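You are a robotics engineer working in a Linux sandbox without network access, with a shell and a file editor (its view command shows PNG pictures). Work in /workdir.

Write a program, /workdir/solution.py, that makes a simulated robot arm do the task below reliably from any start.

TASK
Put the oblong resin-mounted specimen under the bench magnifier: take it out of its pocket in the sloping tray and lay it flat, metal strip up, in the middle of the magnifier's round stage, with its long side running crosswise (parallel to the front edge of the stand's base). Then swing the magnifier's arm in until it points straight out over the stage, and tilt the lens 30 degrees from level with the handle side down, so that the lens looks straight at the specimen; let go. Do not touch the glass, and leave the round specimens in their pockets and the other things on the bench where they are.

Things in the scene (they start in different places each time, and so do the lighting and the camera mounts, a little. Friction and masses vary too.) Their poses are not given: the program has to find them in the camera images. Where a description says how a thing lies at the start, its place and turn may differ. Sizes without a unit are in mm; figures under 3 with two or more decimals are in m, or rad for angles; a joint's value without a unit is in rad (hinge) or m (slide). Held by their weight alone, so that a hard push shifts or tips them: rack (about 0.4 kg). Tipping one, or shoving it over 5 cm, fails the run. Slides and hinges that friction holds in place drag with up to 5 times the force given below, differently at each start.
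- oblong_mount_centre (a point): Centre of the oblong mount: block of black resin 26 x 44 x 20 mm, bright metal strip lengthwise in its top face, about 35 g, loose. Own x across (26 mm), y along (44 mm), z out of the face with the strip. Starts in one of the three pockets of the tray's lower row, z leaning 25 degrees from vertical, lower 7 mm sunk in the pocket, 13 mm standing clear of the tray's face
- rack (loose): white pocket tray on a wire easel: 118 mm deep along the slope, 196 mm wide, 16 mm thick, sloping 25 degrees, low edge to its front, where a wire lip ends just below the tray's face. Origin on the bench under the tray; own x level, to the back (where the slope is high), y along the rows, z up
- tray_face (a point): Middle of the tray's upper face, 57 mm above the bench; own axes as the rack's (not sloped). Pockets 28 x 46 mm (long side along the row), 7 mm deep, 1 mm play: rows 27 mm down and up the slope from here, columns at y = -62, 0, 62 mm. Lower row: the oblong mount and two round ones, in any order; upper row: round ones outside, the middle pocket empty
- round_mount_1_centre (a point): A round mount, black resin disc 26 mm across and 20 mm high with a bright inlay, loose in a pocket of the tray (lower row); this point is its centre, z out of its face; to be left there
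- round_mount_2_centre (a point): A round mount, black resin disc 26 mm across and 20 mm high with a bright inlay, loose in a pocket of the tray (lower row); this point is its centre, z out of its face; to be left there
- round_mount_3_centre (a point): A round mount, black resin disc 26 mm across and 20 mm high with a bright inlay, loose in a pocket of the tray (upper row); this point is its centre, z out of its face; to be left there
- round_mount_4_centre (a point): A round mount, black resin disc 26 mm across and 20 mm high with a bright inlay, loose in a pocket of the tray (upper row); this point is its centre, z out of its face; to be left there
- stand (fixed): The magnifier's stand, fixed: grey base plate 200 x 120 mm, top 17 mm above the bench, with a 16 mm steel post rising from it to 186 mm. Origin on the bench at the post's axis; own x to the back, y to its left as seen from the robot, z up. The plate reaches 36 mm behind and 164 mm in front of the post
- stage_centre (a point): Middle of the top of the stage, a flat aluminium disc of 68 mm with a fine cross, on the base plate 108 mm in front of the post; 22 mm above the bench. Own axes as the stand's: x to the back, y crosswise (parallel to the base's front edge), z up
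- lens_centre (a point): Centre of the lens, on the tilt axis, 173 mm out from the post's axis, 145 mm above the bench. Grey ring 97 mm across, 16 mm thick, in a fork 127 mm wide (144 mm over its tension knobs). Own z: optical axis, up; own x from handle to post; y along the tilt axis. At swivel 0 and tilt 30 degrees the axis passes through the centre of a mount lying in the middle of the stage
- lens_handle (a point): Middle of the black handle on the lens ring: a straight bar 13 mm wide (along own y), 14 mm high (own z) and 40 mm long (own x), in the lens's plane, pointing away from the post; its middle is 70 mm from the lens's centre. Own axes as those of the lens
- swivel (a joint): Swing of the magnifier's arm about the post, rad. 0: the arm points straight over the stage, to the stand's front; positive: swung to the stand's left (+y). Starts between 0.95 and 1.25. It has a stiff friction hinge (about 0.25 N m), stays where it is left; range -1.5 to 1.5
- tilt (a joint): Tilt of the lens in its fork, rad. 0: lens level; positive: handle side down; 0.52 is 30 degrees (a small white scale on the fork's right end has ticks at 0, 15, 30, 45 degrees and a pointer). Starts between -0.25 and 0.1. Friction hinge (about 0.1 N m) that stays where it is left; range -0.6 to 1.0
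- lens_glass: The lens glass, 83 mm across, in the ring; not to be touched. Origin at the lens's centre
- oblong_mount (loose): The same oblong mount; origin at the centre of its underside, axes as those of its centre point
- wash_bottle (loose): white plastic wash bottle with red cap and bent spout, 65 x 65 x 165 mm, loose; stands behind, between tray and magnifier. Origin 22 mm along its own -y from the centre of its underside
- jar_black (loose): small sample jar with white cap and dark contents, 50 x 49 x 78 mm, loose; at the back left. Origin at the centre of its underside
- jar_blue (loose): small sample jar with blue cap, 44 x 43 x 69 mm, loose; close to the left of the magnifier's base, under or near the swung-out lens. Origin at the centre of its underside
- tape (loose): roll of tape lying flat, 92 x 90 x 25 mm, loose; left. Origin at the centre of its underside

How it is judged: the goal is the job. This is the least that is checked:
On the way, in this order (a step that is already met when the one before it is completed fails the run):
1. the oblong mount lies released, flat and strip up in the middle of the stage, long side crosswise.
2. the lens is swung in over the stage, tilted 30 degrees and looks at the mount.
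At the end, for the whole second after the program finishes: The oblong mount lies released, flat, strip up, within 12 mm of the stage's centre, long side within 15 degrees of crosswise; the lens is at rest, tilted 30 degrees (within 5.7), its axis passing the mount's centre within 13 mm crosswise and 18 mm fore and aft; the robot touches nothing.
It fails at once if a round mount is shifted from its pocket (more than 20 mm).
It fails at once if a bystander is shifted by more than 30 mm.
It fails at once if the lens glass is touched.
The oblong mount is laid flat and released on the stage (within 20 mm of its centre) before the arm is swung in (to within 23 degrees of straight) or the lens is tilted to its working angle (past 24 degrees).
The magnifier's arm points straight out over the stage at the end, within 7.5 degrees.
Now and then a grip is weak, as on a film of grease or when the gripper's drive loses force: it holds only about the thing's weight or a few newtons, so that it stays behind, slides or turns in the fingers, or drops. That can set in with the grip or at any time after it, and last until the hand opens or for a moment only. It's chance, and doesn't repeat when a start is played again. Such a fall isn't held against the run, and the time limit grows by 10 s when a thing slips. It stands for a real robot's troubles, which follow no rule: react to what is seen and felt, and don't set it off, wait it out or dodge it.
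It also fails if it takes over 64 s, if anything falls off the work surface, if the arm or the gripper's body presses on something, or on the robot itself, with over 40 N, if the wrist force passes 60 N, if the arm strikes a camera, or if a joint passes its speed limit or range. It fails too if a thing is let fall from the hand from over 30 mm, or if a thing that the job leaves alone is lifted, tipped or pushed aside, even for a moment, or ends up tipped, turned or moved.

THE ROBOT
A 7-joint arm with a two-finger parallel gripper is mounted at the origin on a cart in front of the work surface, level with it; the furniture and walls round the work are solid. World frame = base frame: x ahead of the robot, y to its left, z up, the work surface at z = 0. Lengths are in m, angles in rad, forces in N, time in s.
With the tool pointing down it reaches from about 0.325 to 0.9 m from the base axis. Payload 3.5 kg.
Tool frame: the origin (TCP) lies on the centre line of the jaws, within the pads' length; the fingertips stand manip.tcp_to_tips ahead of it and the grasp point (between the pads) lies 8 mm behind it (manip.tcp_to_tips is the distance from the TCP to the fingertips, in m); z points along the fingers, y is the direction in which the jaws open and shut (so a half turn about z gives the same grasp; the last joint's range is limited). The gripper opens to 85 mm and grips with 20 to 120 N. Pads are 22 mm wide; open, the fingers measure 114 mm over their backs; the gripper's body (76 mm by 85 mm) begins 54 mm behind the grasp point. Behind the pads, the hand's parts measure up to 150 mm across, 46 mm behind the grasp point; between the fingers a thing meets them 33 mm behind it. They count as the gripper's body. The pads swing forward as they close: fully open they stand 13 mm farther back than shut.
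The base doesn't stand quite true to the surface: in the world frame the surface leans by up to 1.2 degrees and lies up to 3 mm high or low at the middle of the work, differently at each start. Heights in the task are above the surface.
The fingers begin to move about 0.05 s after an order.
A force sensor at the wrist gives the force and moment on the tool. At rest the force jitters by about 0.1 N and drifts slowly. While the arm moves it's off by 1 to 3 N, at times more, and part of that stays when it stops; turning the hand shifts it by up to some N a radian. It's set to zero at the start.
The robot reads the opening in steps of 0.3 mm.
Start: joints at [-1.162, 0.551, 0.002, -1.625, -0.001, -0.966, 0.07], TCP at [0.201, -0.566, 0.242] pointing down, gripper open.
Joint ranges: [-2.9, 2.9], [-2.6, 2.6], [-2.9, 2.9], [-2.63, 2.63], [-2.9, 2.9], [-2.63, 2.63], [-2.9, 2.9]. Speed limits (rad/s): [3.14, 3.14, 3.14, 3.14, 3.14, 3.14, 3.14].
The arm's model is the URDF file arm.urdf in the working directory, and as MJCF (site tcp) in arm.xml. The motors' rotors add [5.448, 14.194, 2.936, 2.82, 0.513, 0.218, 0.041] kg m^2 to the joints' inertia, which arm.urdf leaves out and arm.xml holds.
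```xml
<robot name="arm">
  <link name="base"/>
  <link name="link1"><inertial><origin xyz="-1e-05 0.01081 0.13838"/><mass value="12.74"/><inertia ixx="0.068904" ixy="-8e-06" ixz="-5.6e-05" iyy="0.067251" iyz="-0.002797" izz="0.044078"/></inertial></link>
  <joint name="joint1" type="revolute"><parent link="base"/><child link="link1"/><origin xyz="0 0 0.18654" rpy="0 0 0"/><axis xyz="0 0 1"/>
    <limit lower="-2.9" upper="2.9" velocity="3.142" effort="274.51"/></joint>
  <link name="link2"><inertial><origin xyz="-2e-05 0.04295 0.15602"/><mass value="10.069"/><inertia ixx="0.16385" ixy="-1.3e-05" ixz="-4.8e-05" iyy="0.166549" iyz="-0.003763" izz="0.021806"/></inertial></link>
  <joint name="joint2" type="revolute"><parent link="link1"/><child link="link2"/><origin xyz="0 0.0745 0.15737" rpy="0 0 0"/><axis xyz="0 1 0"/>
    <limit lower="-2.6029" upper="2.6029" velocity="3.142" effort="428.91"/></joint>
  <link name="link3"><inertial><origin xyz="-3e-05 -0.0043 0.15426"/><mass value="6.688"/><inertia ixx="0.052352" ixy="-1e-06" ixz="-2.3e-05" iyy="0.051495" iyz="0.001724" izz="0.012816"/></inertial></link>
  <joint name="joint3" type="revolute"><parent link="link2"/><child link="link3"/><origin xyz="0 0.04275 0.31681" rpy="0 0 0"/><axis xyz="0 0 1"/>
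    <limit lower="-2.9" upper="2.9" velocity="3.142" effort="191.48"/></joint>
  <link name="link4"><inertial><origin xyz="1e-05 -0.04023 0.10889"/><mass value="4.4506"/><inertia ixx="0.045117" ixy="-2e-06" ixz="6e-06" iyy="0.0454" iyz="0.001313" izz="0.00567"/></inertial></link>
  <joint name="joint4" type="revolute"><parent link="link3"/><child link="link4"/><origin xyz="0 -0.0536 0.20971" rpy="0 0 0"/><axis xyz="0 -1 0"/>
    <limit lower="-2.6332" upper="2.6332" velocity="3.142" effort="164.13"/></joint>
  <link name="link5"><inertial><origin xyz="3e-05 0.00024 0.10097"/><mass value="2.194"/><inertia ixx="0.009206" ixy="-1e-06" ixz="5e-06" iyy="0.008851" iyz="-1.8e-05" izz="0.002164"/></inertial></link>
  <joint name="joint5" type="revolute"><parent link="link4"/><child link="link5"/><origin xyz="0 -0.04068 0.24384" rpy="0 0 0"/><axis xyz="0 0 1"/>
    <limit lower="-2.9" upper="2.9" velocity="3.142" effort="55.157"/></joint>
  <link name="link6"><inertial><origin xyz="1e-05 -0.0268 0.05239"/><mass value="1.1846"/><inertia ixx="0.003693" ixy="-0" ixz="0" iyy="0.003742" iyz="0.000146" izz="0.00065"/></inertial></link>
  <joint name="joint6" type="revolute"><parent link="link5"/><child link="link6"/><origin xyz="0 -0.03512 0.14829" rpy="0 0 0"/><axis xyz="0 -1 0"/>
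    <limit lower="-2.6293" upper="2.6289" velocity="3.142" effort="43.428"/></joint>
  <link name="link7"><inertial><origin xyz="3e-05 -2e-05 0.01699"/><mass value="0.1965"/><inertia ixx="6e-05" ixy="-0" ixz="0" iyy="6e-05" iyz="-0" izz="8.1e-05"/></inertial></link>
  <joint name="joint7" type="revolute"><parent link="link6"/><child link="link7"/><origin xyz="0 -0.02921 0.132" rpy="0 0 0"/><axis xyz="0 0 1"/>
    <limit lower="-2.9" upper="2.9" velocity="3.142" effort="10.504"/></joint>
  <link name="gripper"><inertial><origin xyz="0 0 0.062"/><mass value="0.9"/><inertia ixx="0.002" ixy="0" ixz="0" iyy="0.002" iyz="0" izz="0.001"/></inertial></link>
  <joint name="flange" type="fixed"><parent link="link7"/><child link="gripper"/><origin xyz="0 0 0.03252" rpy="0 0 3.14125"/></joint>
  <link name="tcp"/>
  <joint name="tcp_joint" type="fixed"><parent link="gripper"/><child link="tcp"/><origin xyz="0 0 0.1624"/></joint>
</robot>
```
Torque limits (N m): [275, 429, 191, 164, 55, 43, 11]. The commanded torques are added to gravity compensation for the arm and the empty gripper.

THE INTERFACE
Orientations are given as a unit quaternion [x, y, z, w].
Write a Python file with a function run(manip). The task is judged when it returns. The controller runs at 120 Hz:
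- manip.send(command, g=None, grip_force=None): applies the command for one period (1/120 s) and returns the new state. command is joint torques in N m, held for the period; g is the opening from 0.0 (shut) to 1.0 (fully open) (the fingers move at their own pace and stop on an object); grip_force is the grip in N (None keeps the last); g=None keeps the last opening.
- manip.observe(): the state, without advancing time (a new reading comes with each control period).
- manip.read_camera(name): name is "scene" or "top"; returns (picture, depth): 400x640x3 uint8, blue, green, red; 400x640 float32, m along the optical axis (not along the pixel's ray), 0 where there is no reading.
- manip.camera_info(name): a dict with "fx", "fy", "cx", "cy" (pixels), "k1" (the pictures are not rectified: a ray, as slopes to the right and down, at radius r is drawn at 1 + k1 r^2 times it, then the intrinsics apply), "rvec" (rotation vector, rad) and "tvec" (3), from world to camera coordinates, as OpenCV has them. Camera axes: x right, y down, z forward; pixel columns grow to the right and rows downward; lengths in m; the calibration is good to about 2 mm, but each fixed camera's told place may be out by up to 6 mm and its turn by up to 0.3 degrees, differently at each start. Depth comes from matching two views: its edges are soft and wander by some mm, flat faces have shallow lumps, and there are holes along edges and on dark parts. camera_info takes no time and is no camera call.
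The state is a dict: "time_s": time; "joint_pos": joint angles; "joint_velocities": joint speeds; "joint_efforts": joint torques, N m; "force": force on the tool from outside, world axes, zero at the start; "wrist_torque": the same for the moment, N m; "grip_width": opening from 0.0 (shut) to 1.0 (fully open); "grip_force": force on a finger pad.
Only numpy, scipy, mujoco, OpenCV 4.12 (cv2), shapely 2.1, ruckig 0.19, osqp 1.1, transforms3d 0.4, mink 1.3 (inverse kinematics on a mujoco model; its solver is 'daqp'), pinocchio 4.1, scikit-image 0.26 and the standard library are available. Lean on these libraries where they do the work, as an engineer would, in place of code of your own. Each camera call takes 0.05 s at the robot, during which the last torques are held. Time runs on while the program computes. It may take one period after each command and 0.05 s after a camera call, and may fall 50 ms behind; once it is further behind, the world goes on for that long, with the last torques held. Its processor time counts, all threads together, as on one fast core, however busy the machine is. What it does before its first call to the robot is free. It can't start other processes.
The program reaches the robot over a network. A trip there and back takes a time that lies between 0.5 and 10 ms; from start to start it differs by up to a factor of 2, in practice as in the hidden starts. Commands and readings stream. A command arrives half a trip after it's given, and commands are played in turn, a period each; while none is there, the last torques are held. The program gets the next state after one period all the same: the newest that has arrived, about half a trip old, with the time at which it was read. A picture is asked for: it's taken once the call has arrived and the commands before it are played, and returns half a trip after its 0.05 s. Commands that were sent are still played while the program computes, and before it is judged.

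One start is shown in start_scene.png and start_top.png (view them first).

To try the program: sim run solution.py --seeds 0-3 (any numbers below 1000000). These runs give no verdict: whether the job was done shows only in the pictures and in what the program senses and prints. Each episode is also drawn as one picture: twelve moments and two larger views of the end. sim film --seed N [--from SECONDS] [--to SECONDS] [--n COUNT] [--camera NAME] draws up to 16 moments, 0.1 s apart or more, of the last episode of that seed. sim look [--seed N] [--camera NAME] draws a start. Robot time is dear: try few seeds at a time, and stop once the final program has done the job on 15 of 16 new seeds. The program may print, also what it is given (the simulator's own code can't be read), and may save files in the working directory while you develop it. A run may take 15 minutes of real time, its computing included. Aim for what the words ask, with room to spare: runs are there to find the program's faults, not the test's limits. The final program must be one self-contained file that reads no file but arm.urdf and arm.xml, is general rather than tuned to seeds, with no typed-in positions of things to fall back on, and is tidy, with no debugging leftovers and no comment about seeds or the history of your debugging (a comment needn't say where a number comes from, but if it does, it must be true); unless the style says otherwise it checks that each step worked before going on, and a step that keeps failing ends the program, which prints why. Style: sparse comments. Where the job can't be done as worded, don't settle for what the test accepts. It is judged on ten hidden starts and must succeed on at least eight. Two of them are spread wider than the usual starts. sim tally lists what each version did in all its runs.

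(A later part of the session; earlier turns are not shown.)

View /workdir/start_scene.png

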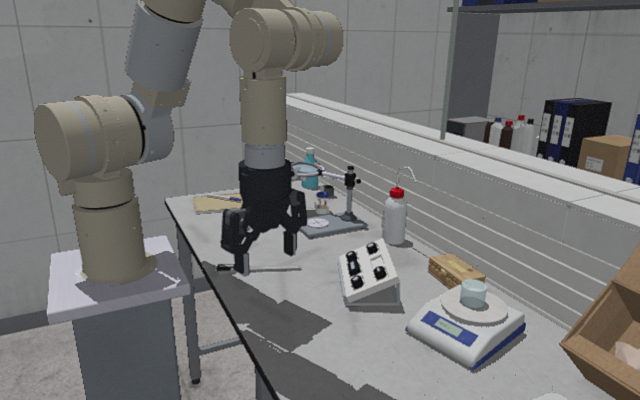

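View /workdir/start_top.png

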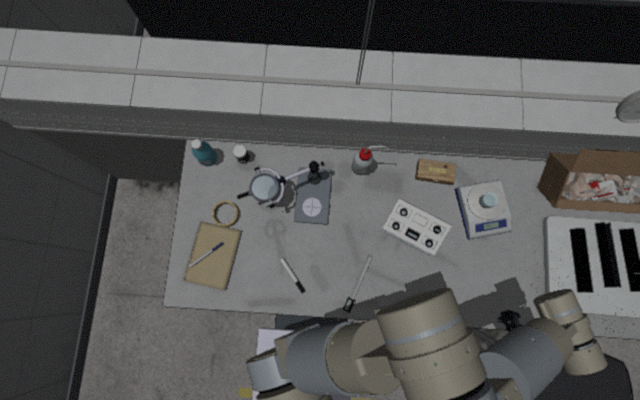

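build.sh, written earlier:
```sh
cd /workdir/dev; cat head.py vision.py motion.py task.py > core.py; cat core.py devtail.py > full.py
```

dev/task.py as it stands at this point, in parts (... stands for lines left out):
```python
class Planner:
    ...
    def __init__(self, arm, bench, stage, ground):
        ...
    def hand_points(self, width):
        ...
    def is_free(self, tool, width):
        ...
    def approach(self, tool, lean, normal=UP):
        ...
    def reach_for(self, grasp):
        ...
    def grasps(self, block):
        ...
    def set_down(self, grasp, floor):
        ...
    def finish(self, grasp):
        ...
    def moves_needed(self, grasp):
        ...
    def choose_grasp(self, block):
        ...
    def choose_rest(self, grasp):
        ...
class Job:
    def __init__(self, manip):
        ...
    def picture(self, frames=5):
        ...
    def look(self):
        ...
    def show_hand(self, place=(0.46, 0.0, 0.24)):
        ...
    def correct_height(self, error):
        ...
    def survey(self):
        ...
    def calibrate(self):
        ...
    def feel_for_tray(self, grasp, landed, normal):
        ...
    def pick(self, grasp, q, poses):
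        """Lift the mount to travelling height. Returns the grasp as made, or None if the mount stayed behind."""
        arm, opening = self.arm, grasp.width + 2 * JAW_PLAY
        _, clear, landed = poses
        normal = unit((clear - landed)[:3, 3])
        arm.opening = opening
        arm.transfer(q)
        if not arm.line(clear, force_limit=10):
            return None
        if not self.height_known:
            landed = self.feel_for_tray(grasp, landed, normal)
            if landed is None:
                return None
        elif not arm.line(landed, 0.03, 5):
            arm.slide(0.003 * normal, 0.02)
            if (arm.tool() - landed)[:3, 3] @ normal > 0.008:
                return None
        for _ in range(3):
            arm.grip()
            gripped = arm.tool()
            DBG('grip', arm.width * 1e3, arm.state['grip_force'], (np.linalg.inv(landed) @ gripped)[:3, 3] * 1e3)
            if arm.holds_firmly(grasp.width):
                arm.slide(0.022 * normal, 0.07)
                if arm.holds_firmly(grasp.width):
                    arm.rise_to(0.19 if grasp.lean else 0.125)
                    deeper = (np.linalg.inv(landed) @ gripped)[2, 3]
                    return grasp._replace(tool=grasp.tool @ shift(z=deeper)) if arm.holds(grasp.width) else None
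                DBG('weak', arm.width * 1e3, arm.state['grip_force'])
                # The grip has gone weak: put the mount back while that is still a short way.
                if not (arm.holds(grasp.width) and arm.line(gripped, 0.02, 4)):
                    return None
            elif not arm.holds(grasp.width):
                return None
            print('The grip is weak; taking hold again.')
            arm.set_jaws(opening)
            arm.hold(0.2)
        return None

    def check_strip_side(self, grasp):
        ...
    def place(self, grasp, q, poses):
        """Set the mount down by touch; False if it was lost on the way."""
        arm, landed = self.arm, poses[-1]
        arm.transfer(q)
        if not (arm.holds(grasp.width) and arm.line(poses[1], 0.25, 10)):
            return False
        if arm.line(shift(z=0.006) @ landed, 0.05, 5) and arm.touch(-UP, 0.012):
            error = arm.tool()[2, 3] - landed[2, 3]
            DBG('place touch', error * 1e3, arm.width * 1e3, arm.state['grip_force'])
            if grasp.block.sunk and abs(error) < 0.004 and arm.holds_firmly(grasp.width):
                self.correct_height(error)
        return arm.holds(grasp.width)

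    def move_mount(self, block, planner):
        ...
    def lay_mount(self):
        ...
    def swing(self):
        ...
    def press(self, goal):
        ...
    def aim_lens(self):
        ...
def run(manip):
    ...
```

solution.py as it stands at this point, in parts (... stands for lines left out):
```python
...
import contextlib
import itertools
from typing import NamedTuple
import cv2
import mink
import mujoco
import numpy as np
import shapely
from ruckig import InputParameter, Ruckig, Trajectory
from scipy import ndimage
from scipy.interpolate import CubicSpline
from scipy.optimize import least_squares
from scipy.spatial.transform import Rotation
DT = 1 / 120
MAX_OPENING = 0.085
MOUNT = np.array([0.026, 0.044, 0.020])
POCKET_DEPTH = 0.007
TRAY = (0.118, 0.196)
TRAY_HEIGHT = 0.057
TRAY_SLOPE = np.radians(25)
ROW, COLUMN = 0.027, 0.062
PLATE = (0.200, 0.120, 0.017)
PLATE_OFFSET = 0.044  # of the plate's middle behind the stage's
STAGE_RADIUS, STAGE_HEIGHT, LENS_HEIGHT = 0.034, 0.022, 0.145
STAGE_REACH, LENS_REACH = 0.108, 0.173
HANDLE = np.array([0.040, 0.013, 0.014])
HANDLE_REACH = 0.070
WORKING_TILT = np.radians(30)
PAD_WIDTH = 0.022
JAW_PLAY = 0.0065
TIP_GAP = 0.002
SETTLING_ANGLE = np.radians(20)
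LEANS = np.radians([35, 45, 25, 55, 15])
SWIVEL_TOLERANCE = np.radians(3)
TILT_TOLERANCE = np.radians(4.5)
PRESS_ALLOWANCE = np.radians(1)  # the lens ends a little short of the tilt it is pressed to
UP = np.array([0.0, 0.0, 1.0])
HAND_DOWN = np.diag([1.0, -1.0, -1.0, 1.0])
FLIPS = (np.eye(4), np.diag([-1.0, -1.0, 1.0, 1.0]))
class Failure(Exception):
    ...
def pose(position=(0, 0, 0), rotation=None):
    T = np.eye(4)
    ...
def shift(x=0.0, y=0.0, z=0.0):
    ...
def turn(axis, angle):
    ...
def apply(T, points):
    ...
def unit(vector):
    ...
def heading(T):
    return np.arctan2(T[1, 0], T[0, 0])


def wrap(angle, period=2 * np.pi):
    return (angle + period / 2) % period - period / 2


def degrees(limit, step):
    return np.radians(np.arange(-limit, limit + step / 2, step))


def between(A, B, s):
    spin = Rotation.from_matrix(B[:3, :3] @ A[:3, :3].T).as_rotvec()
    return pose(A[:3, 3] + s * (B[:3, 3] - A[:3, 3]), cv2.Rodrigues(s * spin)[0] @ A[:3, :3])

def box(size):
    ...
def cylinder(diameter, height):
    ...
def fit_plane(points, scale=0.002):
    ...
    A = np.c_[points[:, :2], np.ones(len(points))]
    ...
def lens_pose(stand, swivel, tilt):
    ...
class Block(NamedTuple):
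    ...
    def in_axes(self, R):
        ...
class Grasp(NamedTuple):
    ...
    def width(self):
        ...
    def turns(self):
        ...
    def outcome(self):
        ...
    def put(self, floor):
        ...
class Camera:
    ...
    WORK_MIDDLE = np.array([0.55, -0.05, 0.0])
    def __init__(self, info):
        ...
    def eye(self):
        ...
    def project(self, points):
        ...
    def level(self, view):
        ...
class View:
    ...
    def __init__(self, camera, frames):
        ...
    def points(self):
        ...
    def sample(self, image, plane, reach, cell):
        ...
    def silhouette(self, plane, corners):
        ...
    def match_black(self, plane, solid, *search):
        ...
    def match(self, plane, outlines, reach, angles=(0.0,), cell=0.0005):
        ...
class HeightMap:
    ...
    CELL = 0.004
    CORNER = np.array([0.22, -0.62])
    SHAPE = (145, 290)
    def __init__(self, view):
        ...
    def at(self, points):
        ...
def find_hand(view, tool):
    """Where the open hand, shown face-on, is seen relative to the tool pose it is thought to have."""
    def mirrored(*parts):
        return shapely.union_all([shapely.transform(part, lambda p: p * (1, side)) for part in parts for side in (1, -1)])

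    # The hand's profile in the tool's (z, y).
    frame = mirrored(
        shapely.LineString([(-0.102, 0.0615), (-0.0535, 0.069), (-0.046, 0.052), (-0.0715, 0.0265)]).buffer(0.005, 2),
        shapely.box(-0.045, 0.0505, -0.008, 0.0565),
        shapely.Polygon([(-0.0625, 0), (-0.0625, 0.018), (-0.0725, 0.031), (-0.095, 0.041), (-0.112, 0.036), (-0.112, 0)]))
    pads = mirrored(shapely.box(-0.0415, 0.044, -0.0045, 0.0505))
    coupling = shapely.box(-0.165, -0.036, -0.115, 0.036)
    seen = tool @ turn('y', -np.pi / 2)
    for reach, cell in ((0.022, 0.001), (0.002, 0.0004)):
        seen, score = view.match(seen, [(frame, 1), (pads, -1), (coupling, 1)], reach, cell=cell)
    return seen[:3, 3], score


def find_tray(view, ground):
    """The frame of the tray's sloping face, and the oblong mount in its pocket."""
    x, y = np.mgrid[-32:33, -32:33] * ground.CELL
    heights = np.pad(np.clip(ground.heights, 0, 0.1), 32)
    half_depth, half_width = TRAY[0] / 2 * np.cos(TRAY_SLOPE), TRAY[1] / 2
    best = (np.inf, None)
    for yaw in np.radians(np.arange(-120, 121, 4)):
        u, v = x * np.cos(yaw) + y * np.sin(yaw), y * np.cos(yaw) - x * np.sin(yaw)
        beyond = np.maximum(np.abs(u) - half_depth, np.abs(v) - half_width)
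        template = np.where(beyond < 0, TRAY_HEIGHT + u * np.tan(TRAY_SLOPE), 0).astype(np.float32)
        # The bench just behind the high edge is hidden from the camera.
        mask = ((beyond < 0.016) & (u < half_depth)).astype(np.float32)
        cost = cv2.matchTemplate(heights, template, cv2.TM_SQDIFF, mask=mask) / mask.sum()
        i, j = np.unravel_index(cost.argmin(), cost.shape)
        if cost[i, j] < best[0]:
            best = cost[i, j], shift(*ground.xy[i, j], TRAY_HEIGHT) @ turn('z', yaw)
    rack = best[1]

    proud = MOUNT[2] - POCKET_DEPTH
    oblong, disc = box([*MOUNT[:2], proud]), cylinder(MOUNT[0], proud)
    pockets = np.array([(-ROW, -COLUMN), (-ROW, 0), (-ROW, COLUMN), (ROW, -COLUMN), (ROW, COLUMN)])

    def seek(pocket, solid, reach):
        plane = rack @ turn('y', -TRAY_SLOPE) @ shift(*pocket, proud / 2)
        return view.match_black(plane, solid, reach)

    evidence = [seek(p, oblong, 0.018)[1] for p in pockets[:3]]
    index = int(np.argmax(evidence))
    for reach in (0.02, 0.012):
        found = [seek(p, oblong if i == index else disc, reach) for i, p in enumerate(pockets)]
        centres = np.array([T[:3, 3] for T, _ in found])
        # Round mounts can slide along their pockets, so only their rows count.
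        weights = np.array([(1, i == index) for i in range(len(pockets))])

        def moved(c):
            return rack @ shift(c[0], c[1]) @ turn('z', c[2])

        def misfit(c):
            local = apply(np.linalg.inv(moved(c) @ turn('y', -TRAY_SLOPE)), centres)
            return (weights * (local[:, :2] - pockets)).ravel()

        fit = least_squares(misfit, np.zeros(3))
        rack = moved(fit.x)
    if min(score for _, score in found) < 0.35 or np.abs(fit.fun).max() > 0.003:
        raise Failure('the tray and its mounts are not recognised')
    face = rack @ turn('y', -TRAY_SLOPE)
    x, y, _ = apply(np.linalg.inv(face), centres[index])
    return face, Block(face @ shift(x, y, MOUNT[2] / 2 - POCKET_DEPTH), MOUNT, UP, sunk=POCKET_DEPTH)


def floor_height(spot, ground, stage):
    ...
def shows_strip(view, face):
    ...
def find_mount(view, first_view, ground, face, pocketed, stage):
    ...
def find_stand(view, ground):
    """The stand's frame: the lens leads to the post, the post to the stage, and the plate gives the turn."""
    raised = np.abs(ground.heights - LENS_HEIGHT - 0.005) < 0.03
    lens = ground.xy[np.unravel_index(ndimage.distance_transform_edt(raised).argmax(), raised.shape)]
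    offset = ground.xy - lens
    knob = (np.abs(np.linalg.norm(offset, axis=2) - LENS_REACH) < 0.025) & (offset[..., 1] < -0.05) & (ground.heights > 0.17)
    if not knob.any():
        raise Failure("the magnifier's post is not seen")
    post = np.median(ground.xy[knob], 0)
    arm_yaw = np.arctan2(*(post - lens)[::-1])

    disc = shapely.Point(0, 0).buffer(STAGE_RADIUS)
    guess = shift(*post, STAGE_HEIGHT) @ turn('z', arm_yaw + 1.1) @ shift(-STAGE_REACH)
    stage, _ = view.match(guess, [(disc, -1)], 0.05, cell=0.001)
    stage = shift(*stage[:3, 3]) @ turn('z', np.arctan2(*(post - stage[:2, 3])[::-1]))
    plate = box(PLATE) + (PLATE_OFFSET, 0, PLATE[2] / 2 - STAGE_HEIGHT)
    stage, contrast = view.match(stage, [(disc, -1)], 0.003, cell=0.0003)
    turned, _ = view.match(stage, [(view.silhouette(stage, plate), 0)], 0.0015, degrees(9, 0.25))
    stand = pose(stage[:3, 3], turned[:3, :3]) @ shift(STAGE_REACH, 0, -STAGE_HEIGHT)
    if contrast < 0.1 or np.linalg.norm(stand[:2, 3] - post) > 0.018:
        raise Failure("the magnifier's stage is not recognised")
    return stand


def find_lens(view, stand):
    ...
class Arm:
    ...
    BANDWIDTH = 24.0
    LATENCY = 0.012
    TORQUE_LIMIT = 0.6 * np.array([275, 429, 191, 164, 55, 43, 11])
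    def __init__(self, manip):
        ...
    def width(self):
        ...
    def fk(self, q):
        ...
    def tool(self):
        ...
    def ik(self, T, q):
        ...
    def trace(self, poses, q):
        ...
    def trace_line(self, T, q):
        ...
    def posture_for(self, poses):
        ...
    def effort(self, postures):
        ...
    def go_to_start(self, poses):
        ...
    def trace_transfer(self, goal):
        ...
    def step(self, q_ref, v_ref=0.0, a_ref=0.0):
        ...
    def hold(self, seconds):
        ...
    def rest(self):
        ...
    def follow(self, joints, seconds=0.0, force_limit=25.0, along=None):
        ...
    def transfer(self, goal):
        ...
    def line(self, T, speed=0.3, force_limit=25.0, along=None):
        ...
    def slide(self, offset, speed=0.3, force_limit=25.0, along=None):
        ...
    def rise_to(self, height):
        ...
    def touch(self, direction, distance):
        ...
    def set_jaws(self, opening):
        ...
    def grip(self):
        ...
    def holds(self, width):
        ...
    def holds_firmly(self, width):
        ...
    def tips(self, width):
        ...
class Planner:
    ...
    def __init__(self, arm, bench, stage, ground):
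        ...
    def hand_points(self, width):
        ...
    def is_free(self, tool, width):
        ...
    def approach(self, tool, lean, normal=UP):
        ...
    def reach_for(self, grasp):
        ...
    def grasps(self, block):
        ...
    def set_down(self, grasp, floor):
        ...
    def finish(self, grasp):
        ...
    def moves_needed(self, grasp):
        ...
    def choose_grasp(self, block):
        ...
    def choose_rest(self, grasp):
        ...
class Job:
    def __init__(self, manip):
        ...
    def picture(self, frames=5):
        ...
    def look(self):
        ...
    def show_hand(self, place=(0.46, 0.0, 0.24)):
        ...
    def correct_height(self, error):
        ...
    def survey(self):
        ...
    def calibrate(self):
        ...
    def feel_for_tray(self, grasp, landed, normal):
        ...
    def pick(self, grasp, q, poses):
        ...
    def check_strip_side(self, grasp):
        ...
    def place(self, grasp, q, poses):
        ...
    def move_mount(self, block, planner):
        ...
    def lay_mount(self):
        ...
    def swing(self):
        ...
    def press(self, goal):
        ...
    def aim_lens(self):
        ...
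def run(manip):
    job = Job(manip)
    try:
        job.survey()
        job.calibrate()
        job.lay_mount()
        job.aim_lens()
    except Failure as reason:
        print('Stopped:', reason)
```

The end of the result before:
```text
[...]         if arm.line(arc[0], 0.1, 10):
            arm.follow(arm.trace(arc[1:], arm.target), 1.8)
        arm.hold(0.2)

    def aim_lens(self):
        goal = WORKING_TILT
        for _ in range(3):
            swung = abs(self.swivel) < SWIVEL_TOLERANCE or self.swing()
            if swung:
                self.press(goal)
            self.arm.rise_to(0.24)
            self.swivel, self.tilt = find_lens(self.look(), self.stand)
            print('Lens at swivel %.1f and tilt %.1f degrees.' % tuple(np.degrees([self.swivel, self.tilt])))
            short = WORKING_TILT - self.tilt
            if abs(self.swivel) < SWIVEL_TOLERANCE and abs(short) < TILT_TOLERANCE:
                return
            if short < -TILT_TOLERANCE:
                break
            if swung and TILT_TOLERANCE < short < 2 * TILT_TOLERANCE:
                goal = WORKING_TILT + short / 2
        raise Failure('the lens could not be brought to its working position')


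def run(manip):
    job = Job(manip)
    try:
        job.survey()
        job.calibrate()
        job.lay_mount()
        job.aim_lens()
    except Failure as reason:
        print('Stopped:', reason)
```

```bash
cd /workdir; python - <<'E'
import re
def edit(n,*pairs):
    s=open('dev/%s.py'%n).read()
    for a,b in pairs:
        assert a in s,(n,a); s=s.replace(a,b)
    s=re.sub(r'(?<![.\w])degrees\(','sweep(',s)
    open('dev/%s.py'%n,'w').write(s)
edit('head',("def degrees(limit, step):\n",'def degrees(limit, step):\n    """Angles from -limit to limit degrees, in radians."""\n'),
 ("JAW_PLAY = 0.0065","JAW_PLAY = 0.0065  # between each open pad and the mount"),("TIP_GAP = 0.002","TIP_GAP = 0.002  # between the closed fingertips and what the mount lies on"))
edit('vision',("""        return shapely.union_all([shapely.transform(part, lambda p: p * (1, side)) for part in parts for side in (1, -1)])""",
 """        return shapely.union_all([*parts, *shapely.transform(parts, lambda p: p * (1, -1))])"""),
 ("""        shapely.Polygon([(-0.0625, 0), (-0.0625, 0.018), (-0.0725, 0.031), (-0.095, 0.041), (-0.112, 0.036), (-0.112, 0)]))""",
  """        shapely.Polygon([(-0.0625, 0), (-0.0625, 0.018), (-0.0725, 0.031),
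                         (-0.095, 0.041), (-0.112, 0.036), (-0.112, 0)]))"""),
 ("""    knob = (np.abs(np.linalg.norm(offset, axis=2) - LENS_REACH) < 0.025) & (offset[..., 1] < -0.05) & (ground.heights > 0.17)""",
  """    at_arms_length = np.abs(np.linalg.norm(offset, axis=2) - LENS_REACH) < 0.025
    knob = at_arms_length & (offset[..., 1] < -0.05) & (ground.heights > 0.17)"""),
 ('"""Where the open hand, shown face-on, is seen relative to the tool pose it is thought to have."""','"""Where the TCP of the open hand, shown face-on near the tool pose, is seen; and the match\'s score."""'),
 ("found) < 0.35","found) < 0.3"),
 ("    guess = shift(*post, STAGE_HEIGHT) @ turn('z', arm_yaw + 1.1)","    guess = shift(*post, STAGE_HEIGHT) @ turn('z', arm_yaw + np.mean(START_SWIVEL))"))
edit('head',("HANDLE_REACH = 0.070\n","HANDLE_REACH = 0.070\nSTART_SWIVEL = (0.95, 1.25)\n"))
edit('motion')
edit('task',("""1e3, arm.state['grip_force'])
            arm.set_jaws(0.03)""","""1e3, arm.state['grip_force'])
            print('The handle is not firmly held; taking hold again.')
            arm.set_jaws(0.03)"""),("        print('Stopped:', reason)\n","        print('Stopped:', reason)\n    job.arm.rest()\n"))
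E
cat > dev/final.sh <<'E'
cd /workdir; sh dev/build.sh; grep -v "DBG(" dev/core.py | sed 's/self\.colour/colour/' > solution.py
E
sh dev/final.sh; awk 'length>120' solution.py; sed -n '355,690p' solution.py
```

```bash
cd /workdir; sim run solution.py --seeds 100-103
```

```text
    return height if height > 0.006 else 0.0


def shows_strip(view, face):
    """Whether a bright line runs along the y axis of this face of the mount."""
    profile = view.sample(view.shade, face, 0.012, 0.001).mean(1)
    ridge = (profile[8:-8] - np.maximum(profile[:-16], profile[16:])).max()
    return ridge > 0.3


def find_mount(view, first_view, ground, face, pocketed, stage):
    """The oblong mount, wherever it has come to rest: where it was, or where the scene has grown higher and darker."""
    points = view.points()
    rise = np.nan_to_num(points[..., 2] - first_view.points()[..., 2])
    change = np.minimum(rise / 0.01, (first_view.shade - view.shade) / 0.5)
    change = np.where((np.abs(points - (0.5, -0.05, 0.05)) < (0.29, 0.55, 0.08)).all(2), change, 0)
    change = ndimage.gaussian_filter(np.clip(change, 0, 1.5), 2.5)
    spots = [pocketed.centre[:3, 3]]
    if change.max() > 0.3:
        blobs, _ = ndimage.label(change > 0.5 * change.max())
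        spots.append(np.nanmean(points[blobs == blobs.flat[change.argmax()]], 0))

    candidates = []
    for spot in spots:
        x, y, _ = apply(np.linalg.inv(face), spot)
        if abs(x) < TRAY[0] / 2 and abs(y) < TRAY[1] / 2:
            support, sinks = face @ shift(x, y), (0.0, POCKET_DEPTH)
        else:
            support, sinks = shift(*spot[:2], floor_height(spot, ground, stage)), (0.0,)
        for size, sunk in itertools.product((MOUNT, MOUNT[[2, 1, 0]], MOUNT[[2, 0, 1]]), sinks):
            solid = box(size - (0, 0, sunk))
            plane = support @ shift(z=(size[2] - sunk) / 2)
            for reach, angles, cell in ((0.012, sweep(90, 10), 0.001), (0.003, sweep(8, 1), 0.0005)):
                plane, score = view.match_black(plane, solid, reach, angles, cell)
            x, y, _ = apply(np.linalg.inv(face), plane[:3, 3])
            seated = max(abs(abs(x) - ROW), abs(wrap(y, COLUMN))) < 0.003 and abs(plane[:3, 0] @ face[:3, 1]) < 0.1
            if bool(sunk) == (seated and len(sinks) > 1):
                centre = plane @ shift(z=-sunk / 2)
                top = centre @ shift(z=size[2] / 2)
                score -= min(15 * abs(view.sample(rise, top, 0.005, 0.001).mean() - size[2]), 0.1)
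                if size is not MOUNT:
                    candidates.append((score, Block(centre, size, np.array([1.0, 0, 0]), False, sunk)))
                elif shows_strip(view, top):
                    candidates.append((score + 0.15, Block(centre, size, UP, True, sunk)))
                else:
                    candidates.append((score, Block(centre, size, -UP, True, sunk)))
    score, block = max(candidates, key=lambda candidate: candidate[0], default=(0, None))
    if score < 0.3:
        raise Failure('the oblong mount is nowhere to be seen')
    return block


def find_stand(view, ground):
    """The stand's frame: the lens leads to the post, the post to the stage, and the plate gives the turn."""
    raised = np.abs(ground.heights - LENS_HEIGHT - 0.005) < 0.03
    lens = ground.xy[np.unravel_index(ndimage.distance_transform_edt(raised).argmax(), raised.shape)]
    offset = ground.xy - lens
    at_arms_length = np.abs(np.linalg.norm(offset, axis=2) - LENS_REACH) < 0.025
    knob = at_arms_length & (offset[..., 1] < -0.05) & (ground.heights > 0.17)
    if not knob.any():
        raise Failure("the magnifier's post is not seen")
    post = np.median(ground.xy[knob], 0)
    arm_yaw = np.arctan2(*(post - lens)[::-1])

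    disc = shapely.Point(0, 0).buffer(STAGE_RADIUS)
    guess = shift(*post, STAGE_HEIGHT) @ turn('z', arm_yaw + np.mean(START_SWIVEL)) @ shift(-STAGE_REACH)
    stage, _ = view.match(guess, [(disc, -1)], 0.05, cell=0.001)
    stage = shift(*stage[:3, 3]) @ turn('z', np.arctan2(*(post - stage[:2, 3])[::-1]))
    plate = box(PLATE) + (PLATE_OFFSET, 0, PLATE[2] / 2 - STAGE_HEIGHT)
    stage, contrast = view.match(stage, [(disc, -1)], 0.003, cell=0.0003)
    turned, _ = view.match(stage, [(view.silhouette(stage, plate), 0)], 0.0015, sweep(9, 0.25))
    stand = pose(stage[:3, 3], turned[:3, :3]) @ shift(STAGE_REACH, 0, -STAGE_HEIGHT)
    if contrast < 0.1 or np.linalg.norm(stand[:2, 3] - post) > 0.018:
        raise Failure("the magnifier's stage is not recognised")
    return stand


def find_lens(view, stand):
    """Swivel and tilt."""
    points = apply(np.linalg.inv(stand), view.points().reshape(-1, 3))
    points = points[(np.abs(points[:, 2] - LENS_HEIGHT) < 0.045) & (np.hypot(*points[:, :2].T) < 0.25)]
    swivels = np.arange(-0.6, 1.51, 0.015)
    centres = LENS_REACH * np.c_[-np.cos(swivels), np.sin(swivels)]
    cover = (np.linalg.norm(points[:, None, :2] - centres, axis=2) < 0.048).sum(0)
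    if cover.max() < 300:
        raise Failure('the lens is not seen')
    swivel = swivels[cover > 0.9 * cover.max()].mean()
    for _ in range(2):
        level = lens_pose(stand, swivel, 0)
        local = apply(np.linalg.inv(level) @ stand, points)
        slope = fit_plane(local[np.hypot(*local[:, :2].T) < 0.036], 0.01)
        tilt = np.arctan(slope[0])
        ring, glass, bar = (view.silhouette(level, apply(turn('y', -tilt), solid)) for solid in (
            cylinder(0.097, 0.016), cylinder(0.083, 0), box(HANDLE) - (HANDLE_REACH, 0, 0)))
        seen, _ = view.match(level, [((ring | bar) - glass, 1)], 0.008)
        x, y, _ = apply(np.linalg.inv(stand), seen[:3, 3])
        swivel = np.arctan2(y, -x)
    return swivel, tilt


class Arm:
    """Path planning and computed-torque control, in the world frame."""

    BANDWIDTH = 24.0
    LATENCY = 0.012
    TORQUE_LIMIT = 0.6 * np.array([275, 429, 191, 164, 55, 43, 11])

    def __init__(self, manip):
        self.model = mujoco.MjModel.from_xml_path('arm.xml')
        self.model.opt.gravity[:] = 0
        self.data = mujoco.MjData(self.model)
        self.config = mink.Configuration(self.model)
        self.tool_task = mink.FrameTask('tcp', 'site', position_cost=1.0, orientation_cost=0.3)
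        self.limits = [mink.ConfigurationLimit(self.model, min_distance_from_limits=0.04)]
        self.integral = np.zeros(7)
        self.opening, self.squeeze = MAX_OPENING, 45.0
        self.manip = manip
        self.state = manip.observe()
        self.target = np.array(self.state['joint_pos'])

    @property
    def width(self):
        return self.state['grip_width'] * MAX_OPENING

    def fk(self, q):
        self.data.qpos[:] = q
        mujoco.mj_kinematics(self.model, self.data)
        return pose(self.data.site_xpos[0], self.data.site_xmat[0].reshape(3, 3))

    def tool(self):
        return self.fk(self.state['joint_pos'])

    def ik(self, T, q):
        self.config.update(np.clip(q, *(self.model.jnt_range + (0.04, -0.04)).T))
        self.tool_task.set_target(mink.SE3.from_matrix(T))
        for _ in range(40):
            error = self.tool_task.compute_error(self.config)
            if np.abs(error[:3]).max() < 2e-5 and np.abs(error[3:]).max() < 3e-4:
                return self.config.q.copy()
            step = mink.solve_ik(self.config, [self.tool_task], 1.0, 'daqp', 1e-4, limits=self.limits)
            self.config.integrate_inplace(step / max(1.0, np.abs(step).max() / 0.3), 1.0)
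        raise Failure('the arm cannot reach %s' % T[:3, 3].round(3))

    def trace(self, poses, q):
        joints = [q]
        for T in poses:
            joints.append(self.ik(T, joints[-1]))
        if np.abs(np.diff(joints, axis=0)).max() > 0.5:
            raise Failure('the path jumps between arm postures')
        return joints

    def trace_line(self, T, q):
        start = self.fk(q)
        return self.trace([between(start, T, s) for s in np.linspace(0, 1, 7)[1:]], q)

    def posture_for(self, poses):
        """Joints at the first and the last of the poses, if the arm can pass through them all, else None."""
        azimuth = np.arctan2(poses[0][1, 3], poses[0][0, 3])
        # The last two seeds roll the forearm over, which reaches closer to the base.
        for upper, fore, wrist in ((0.0, 0.0, -0.5), (0.0, 0.3, 0.5), (-0.5, 2.3, -0.7), (0.5, -2.3, -0.7)):
            seed = np.array([azimuth - 0.6 * upper, 0.55, upper, -2.1, fore, wrist, 0.0])
            seed[6] = heading(np.linalg.inv(self.fk(seed)) @ poses[0])
            try:
                q = end = self.ik(poses[0], seed)
                for T in poses[1:]:
                    end = self.trace_line(T, end)[-1]
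            except Failure:
                continue
            return np.array([q, end])
        return None

    def effort(self, postures):
        return np.abs(postures[0] - self.target).max() + 0.5 * np.abs(postures[:, [2, 4, 6]]).sum()

    def go_to_start(self, poses):
        """Move to the first pose, with the hand whichever way round is easier; returns the poses as taken."""
        options = [[T @ flip for T in poses] for flip in FLIPS]
        options = [(self.posture_for(taken[:1] + taken[1::4]), taken) for taken in options]
        options = [option for option in options if option[0] is not None]
        if not options:
            raise Failure('the arm cannot reach %s' % poses[0][:3, 3].round(3))
        postures, taken = min(options, key=lambda option: self.effort(option[0]))
        self.transfer(postures[0])
        return taken

    def trace_transfer(self, goal):
        """A move in joint space, bent so that the tool does not sag or swing out to the back of the bench."""
        middle = (self.target + goal) / 2
        start, via, end = (self.fk(q) for q in (self.target, middle, goal))
        via[:2, 3] *= min(1.0, 0.5 / np.hypot(*via[:2, 3]))
        via[2, 3] = max(via[2, 3], (start[2, 3] + end[2, 3]) / 2 + 0.005)
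        with contextlib.suppress(Failure):
            middle = self.ik(via, middle)
        return [self.target, middle, goal]

    def step(self, q_ref, v_ref=0.0, a_ref=0.0):
        q, v = self.state['joint_pos'], self.state['joint_velocities']
        error, w = q_ref - q, self.BANDWIDTH
        self.integral = np.clip(self.integral + error * DT, -0.002, 0.002)
        self.data.qpos[:], self.data.qvel[:] = q, v
        self.data.qacc[:] = a_ref + w * w * (error + 6.0 * self.integral) + 1.6 * w * (v_ref - v)
        mujoco.mj_inverse(self.model, self.data)
        torque = np.clip(self.data.qfrc_inverse, -self.TORQUE_LIMIT, self.TORQUE_LIMIT)
        self.state = self.manip.send(torque, self.opening / MAX_OPENING, self.squeeze)
        self.target = np.array(q_ref)

    def hold(self, seconds):
        """Stand still; returns the mean force on the tool over the second half of that time."""
        forces = []
        for _ in range(max(2, round(seconds / DT))):
            self.step(self.target)
            forces.append(self.state['force'])
        return np.mean(forces[len(forces) // 2:], 0)

    def rest(self):
        """Settle and leave the joints to their friction, as the last torques are held during a pause."""
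        self.hold(0.15)
        self.state = self.manip.send(np.zeros(7))
        self.integral[:] = 0

    def follow(self, joints, seconds=0.0, force_limit=25.0, along=None):
        """Run through the joint path; False if a force (along a direction, if given) stopped it."""
        path = CubicSpline(np.linspace(0, 1, len(joints)), joints)
        rate = max(np.abs(path(np.linspace(0, 1, 50), 1)).max(), 1e-3)
        request, timing = InputParameter(1), Trajectory(1)
        request.target_position = [1.0]
        request.max_velocity = [min(1.5 / rate, 1 / max(seconds, 0.01))]
        request.max_acceleration = [3.0 / rate]
        request.max_jerk = [18.0 / rate]
        Ruckig(1).calculate(request, timing)
        unloaded = self.hold(0.05)
        force, start = np.zeros(3), self.state['time_s']
        while (t := self.state['time_s'] - start) < timing.duration:
            (s,), (ds,), _ = timing.at_time(t)
            (s1,), (ds1,), (dds1,) = timing.at_time(min(t + self.LATENCY, timing.duration))
            self.step(path(s), path(s, 1) * ds, path(s1, 2) * ds1 ** 2 + path(s1, 1) * dds1)
            force += 0.5 * (self.state['force'] - unloaded - force)
            if (np.linalg.norm(force) if along is None else force @ along) > force_limit:
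                self.target = np.array(self.state['joint_pos'])
                return False
        self.target = joints[-1]
        return True

    def transfer(self, goal):
        if not self.follow(self.trace_transfer(goal)):
            raise Failure('the hand ran into something on its way')

    def line(self, T, speed=0.3, force_limit=25.0, along=None):
        seconds = np.linalg.norm(T[:3, 3] - self.fk(self.target)[:3, 3]) / speed
        return self.follow(self.trace_line(T, self.target), seconds, force_limit, along)

    def slide(self, offset, speed=0.3, force_limit=25.0, along=None):
        return self.line(shift(*offset) @ self.fk(self.target), speed, force_limit, along)

    def rise_to(self, height):
        self.slide(UP * max(height - self.fk(self.target)[2, 3], 0.005))

    def touch(self, direction, distance):
        """Creep along a direction until something is met."""
        self.hold(0.1)
        return not self.slide(direction * distance, 0.009, 2.5, -direction)

    def set_jaws(self, opening):
        """Move the fingers and wait until they stand."""
        self.opening = opening
        self.hold(0.15)
        for _ in range(20):
            before = self.width
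            self.hold(0.07)
            if abs(self.width - before) < 0.0005:
                break

    def grip(self):
        """Close the jaws gently, give way until the hand no longer pushes on the thing, then squeeze."""
        unloaded = self.hold(0.15)
        self.squeeze = 20.0
        self.set_jaws(0.0)
        self.squeeze = 45.0
        for _ in range(30):
            T = self.fk(self.target)
            push = (self.hold(2 * DT) - unloaded) @ T[:3, :3] * (0, 1, 1)
            if np.linalg.norm(push) > 1.0:
                self.target = self.ik(T @ shift(*np.clip(4e-5 * push, -2e-4, 2e-4)), self.target)

    def holds(self, width):
        return abs(self.width - width + 0.001) < 0.003

    def holds_firmly(self, width):
        return self.holds(width) and self.state['grip_force'] > 0.4 * self.squeeze

    def tips(self, width):
        """How far the fingertips stand ahead of the TCP; the pads swing on 57 mm links."""
        return self.manip.tcp_to_tips - 0.057 + np.sqrt(0.057 ** 2 - (width / 2 - 0.005) ** 2)


class Planner:
    """Chooses how to take the mount and where to put it, so that it ends strip up on the stage."""

    def __init__(self, arm, bench, stage, ground):
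        self.arm, self.bench, self.stage, self.ground = arm, bench, stage, ground
        self.hands, self.finishes = {}, {}

    def hand_points(self, width):
        """Points filling the hand and wrist when open round this width, with a margin behind the fingers."""
        if width not in self.hands:
            side, tips = width / 2 + JAW_PLAY, self.arm.tips(width + 2 * JAW_PLAY)
            parts = (  # half the extent in x, y range, z range, spacing
                (0.011, (side, side + 0.007), (-0.035, tips), 0.011),
                (0.011, (side + 0.014, side + 0.014), (-0.035, tips - 0.006), 0.011),
                (0.023, (0, max(0.069, side + 0.033)), (-0.105, -0.04), 0.015),
                (0.041, (0, 0.046), (-0.16, -0.062), 0.016),
                (0.052, (0, 0.052), (-0.26, -0.16), 0.02),
                (0.09, (0, 0.09), (-0.39, -0.26), 0.03))
            half = np.vstack([list(itertools.product(*(np.linspace(a, b, int(np.ceil((b - a) / spacing)) + 1)
                                                       for a, b in ((-x, x), y, z)))) for x, y, z, spacing in parts])
            self.hands[width] = np.vstack([half, half * (1, -1, 1)])
        return self.hands[width]

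    def is_free(self, tool, width):
        wrist = apply(tool, (0, 0, -0.327))
        hand = apply(tool, self.hand_points(width))
        return np.hypot(*wrist[:2]) > 0.27 and wrist[0] < 0.67 and (self.ground.at(hand) - hand[:, 2]).max() < 0.004

    def approach(self, tool, lean, normal=UP):
        """World poses down to a tool pose: at travelling height, just clear of the block, and there."""
        end = self.bench @ tool
        clear = shift(*0.028 * normal) @ end
        return [pose((*clear[:2, 3], 0.19 if lean else 0.135), clear[:3, :3]), clear, end]

    def reach_for(self, grasp):
        poses = self.approach(grasp.block.centre @ grasp.tool, grasp.lean, grasp.block.centre[:3, 2])
        poses[0][2, 3] = max(poses[0][2, 3], 0.17)
        return self.arm.posture_for(poses), poses

    def grasps(self, block):
        for quarter in range(4):
```

```text
seed 100: ran (34.88 s, 0.43 s of it while the program computed)
  peaks (forces smoothed over 0.04 s; joint_speed as a share of its limit): {'wrist_N': 7.57, 'joint_speed': 0.47}
  printed:
    Mount laid 1.3 mm off centre and 2 degrees off crosswise.
    Lens at swivel 0.1 and tilt 28.1 degrees.
seed 101: ran (36.59 s, 0.47 s of it while the program computed)
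  peaks (forces smoothed over 0.04 s; joint_speed as a share of its limit): {'wrist_N': 10.51, 'joint_speed': 0.47}
  printed:
    Mount laid 0.9 mm off centre and 1 degrees off crosswise.
    Lens at swivel 0.5 and tilt 30.9 degrees.
seed 102: ran (35.83 s, 0.44 s of it while the program computed)
  peaks (forces smoothed over 0.04 s; joint_speed as a share of its limit): {'wrist_N': 10.09, 'joint_speed': 0.48}
  printed:
    Mount laid 1.9 mm off centre and 0 degrees off crosswise.
    Lens at swivel -0.2 and tilt 29.4 degrees.
seed 103: ran (35.17 s, 0.42 s of it while the program computed)
  peaks (forces smoothed over 0.04 s; joint_speed as a share of its limit): {'wrist_N': 12.97, 'joint_speed': 0.47}
  printed:
    Mount laid 1.2 mm off centre and 0 degrees off crosswise.
    Lens at swivel -0.1 and tilt 29.3 degrees.
seed 100 drawn, picture: /workdir/pics/film_45_100.png
seed 101 drawn, picture: /workdir/pics/film_45_101.png
seed 102 drawn, picture: /workdir/pics/film_45_102.png
seed 103 drawn, picture: /workdir/pics/film_45_103.png
4 run
```

```bash
cd /workdir; cat > dev/wide.py <<'E'
import sys;sys.path.insert(0,'/workdir')
from solution import *
import solution as S
q0=np.array([-1.162,0.551,0.002,-1.625,-0.001,-0.966,0.07])
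class M:
    tcp_to_tips=.011
    def observe(s): return dict(joint_pos=q0,grip_force=45,time_s=0)
T=[0];worst=[0]
def follow(s,J,seconds=0,force_limit=25,along=None):
    P=CubicSpline(np.linspace(0,1,len(J)),J);u=np.linspace(0,1,30);rate=abs(P(u,1)).max()
    T[0]+=max(rate/1.5,seconds)+.4;lim=(s.model.jnt_range[:,1]-abs(P(u))).min();assert lim>.015,'limit %.3f'%lim
    if len(J)==7:
        a,b=s.fk(J[0]),s.fk(J[-1]);worst[0]=max(worst[0],max(np.linalg.norm((s.fk(P(x))-between(a,b,x))[:3,3]) for x in u))
    s.target=J[-1];s.state['joint_pos']=J[-1];return True
Arm.follow=follow;Arm.hold=lambda s,t:np.zeros(3);Arm.rest=lambda s:0;Arm.set_jaws=lambda s,o:0;Arm.grip=lambda s:0;Arm.holds=lambda s,w:True
Arm.touch=lambda s,d,x:s.slide(d*.0065)
rng=np.random.default_rng(1);bad=0;ts=[]
for n in range(300):
    j=Job.__new__(Job);j.arm=Arm(M());j.height_known=False;j.bench=turn('x',rng.normal()*.01);j.parked=q0-(.25,0,0,0,0,0,0);T[0]=0;worst[0]=0
    j.arm.target=j.arm.state['joint_pos']=np.array([-0.96,1.02,0.3,-2.05,1.18,-1.45,0.06])
    r,az,dy=rng.uniform(.37,.72),rng.uniform(-.9,-.2),rng.uniform(-.75,.75)
    b=Block(turn('z',az)@shift(r,0,.048)@turn('z',dy)@turn('y',-TRAY_SLOPE),MOUNT,UP,sunk=.007)
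    sx,sy,sa=rng.uniform(.55,.75),rng.uniform(-.2,.2),rng.uniform(-.35,.35)
    j.stand=shift(sx,sy)@turn('z',sa);j.stage=j.stand@shift(-.108,0,.022);j.swivel=rng.uniform(.9,1.3);j.tilt=rng.uniform(-.3,.15)
    try:
        ph='mount';j.move_mount(b,Planner(j.arm,j.bench,j.stage,None));j.arm.transfer(j.parked)
        ph='swing';j.swing();ph='press';j.press(WORKING_TILT);j.arm.rise_to(.24);j.arm.transfer(j.parked);ts.append((T[0],worst[0]*1e3))
    except Exception as e: bad+=1;print(ph,np.round([r,az,dy,sx,sy,sa],2),repr(e)[:90])
print(bad,np.percentile(ts,[50,95,100],axis=0).round(2))
E
OMP_NUM_THREADS=1 python dev/wide.py
```

```text
0 [[2.378e+01 2.000e-02]
 [2.527e+01 1.700e-01]
 [2.892e+01 4.520e+00]]
```

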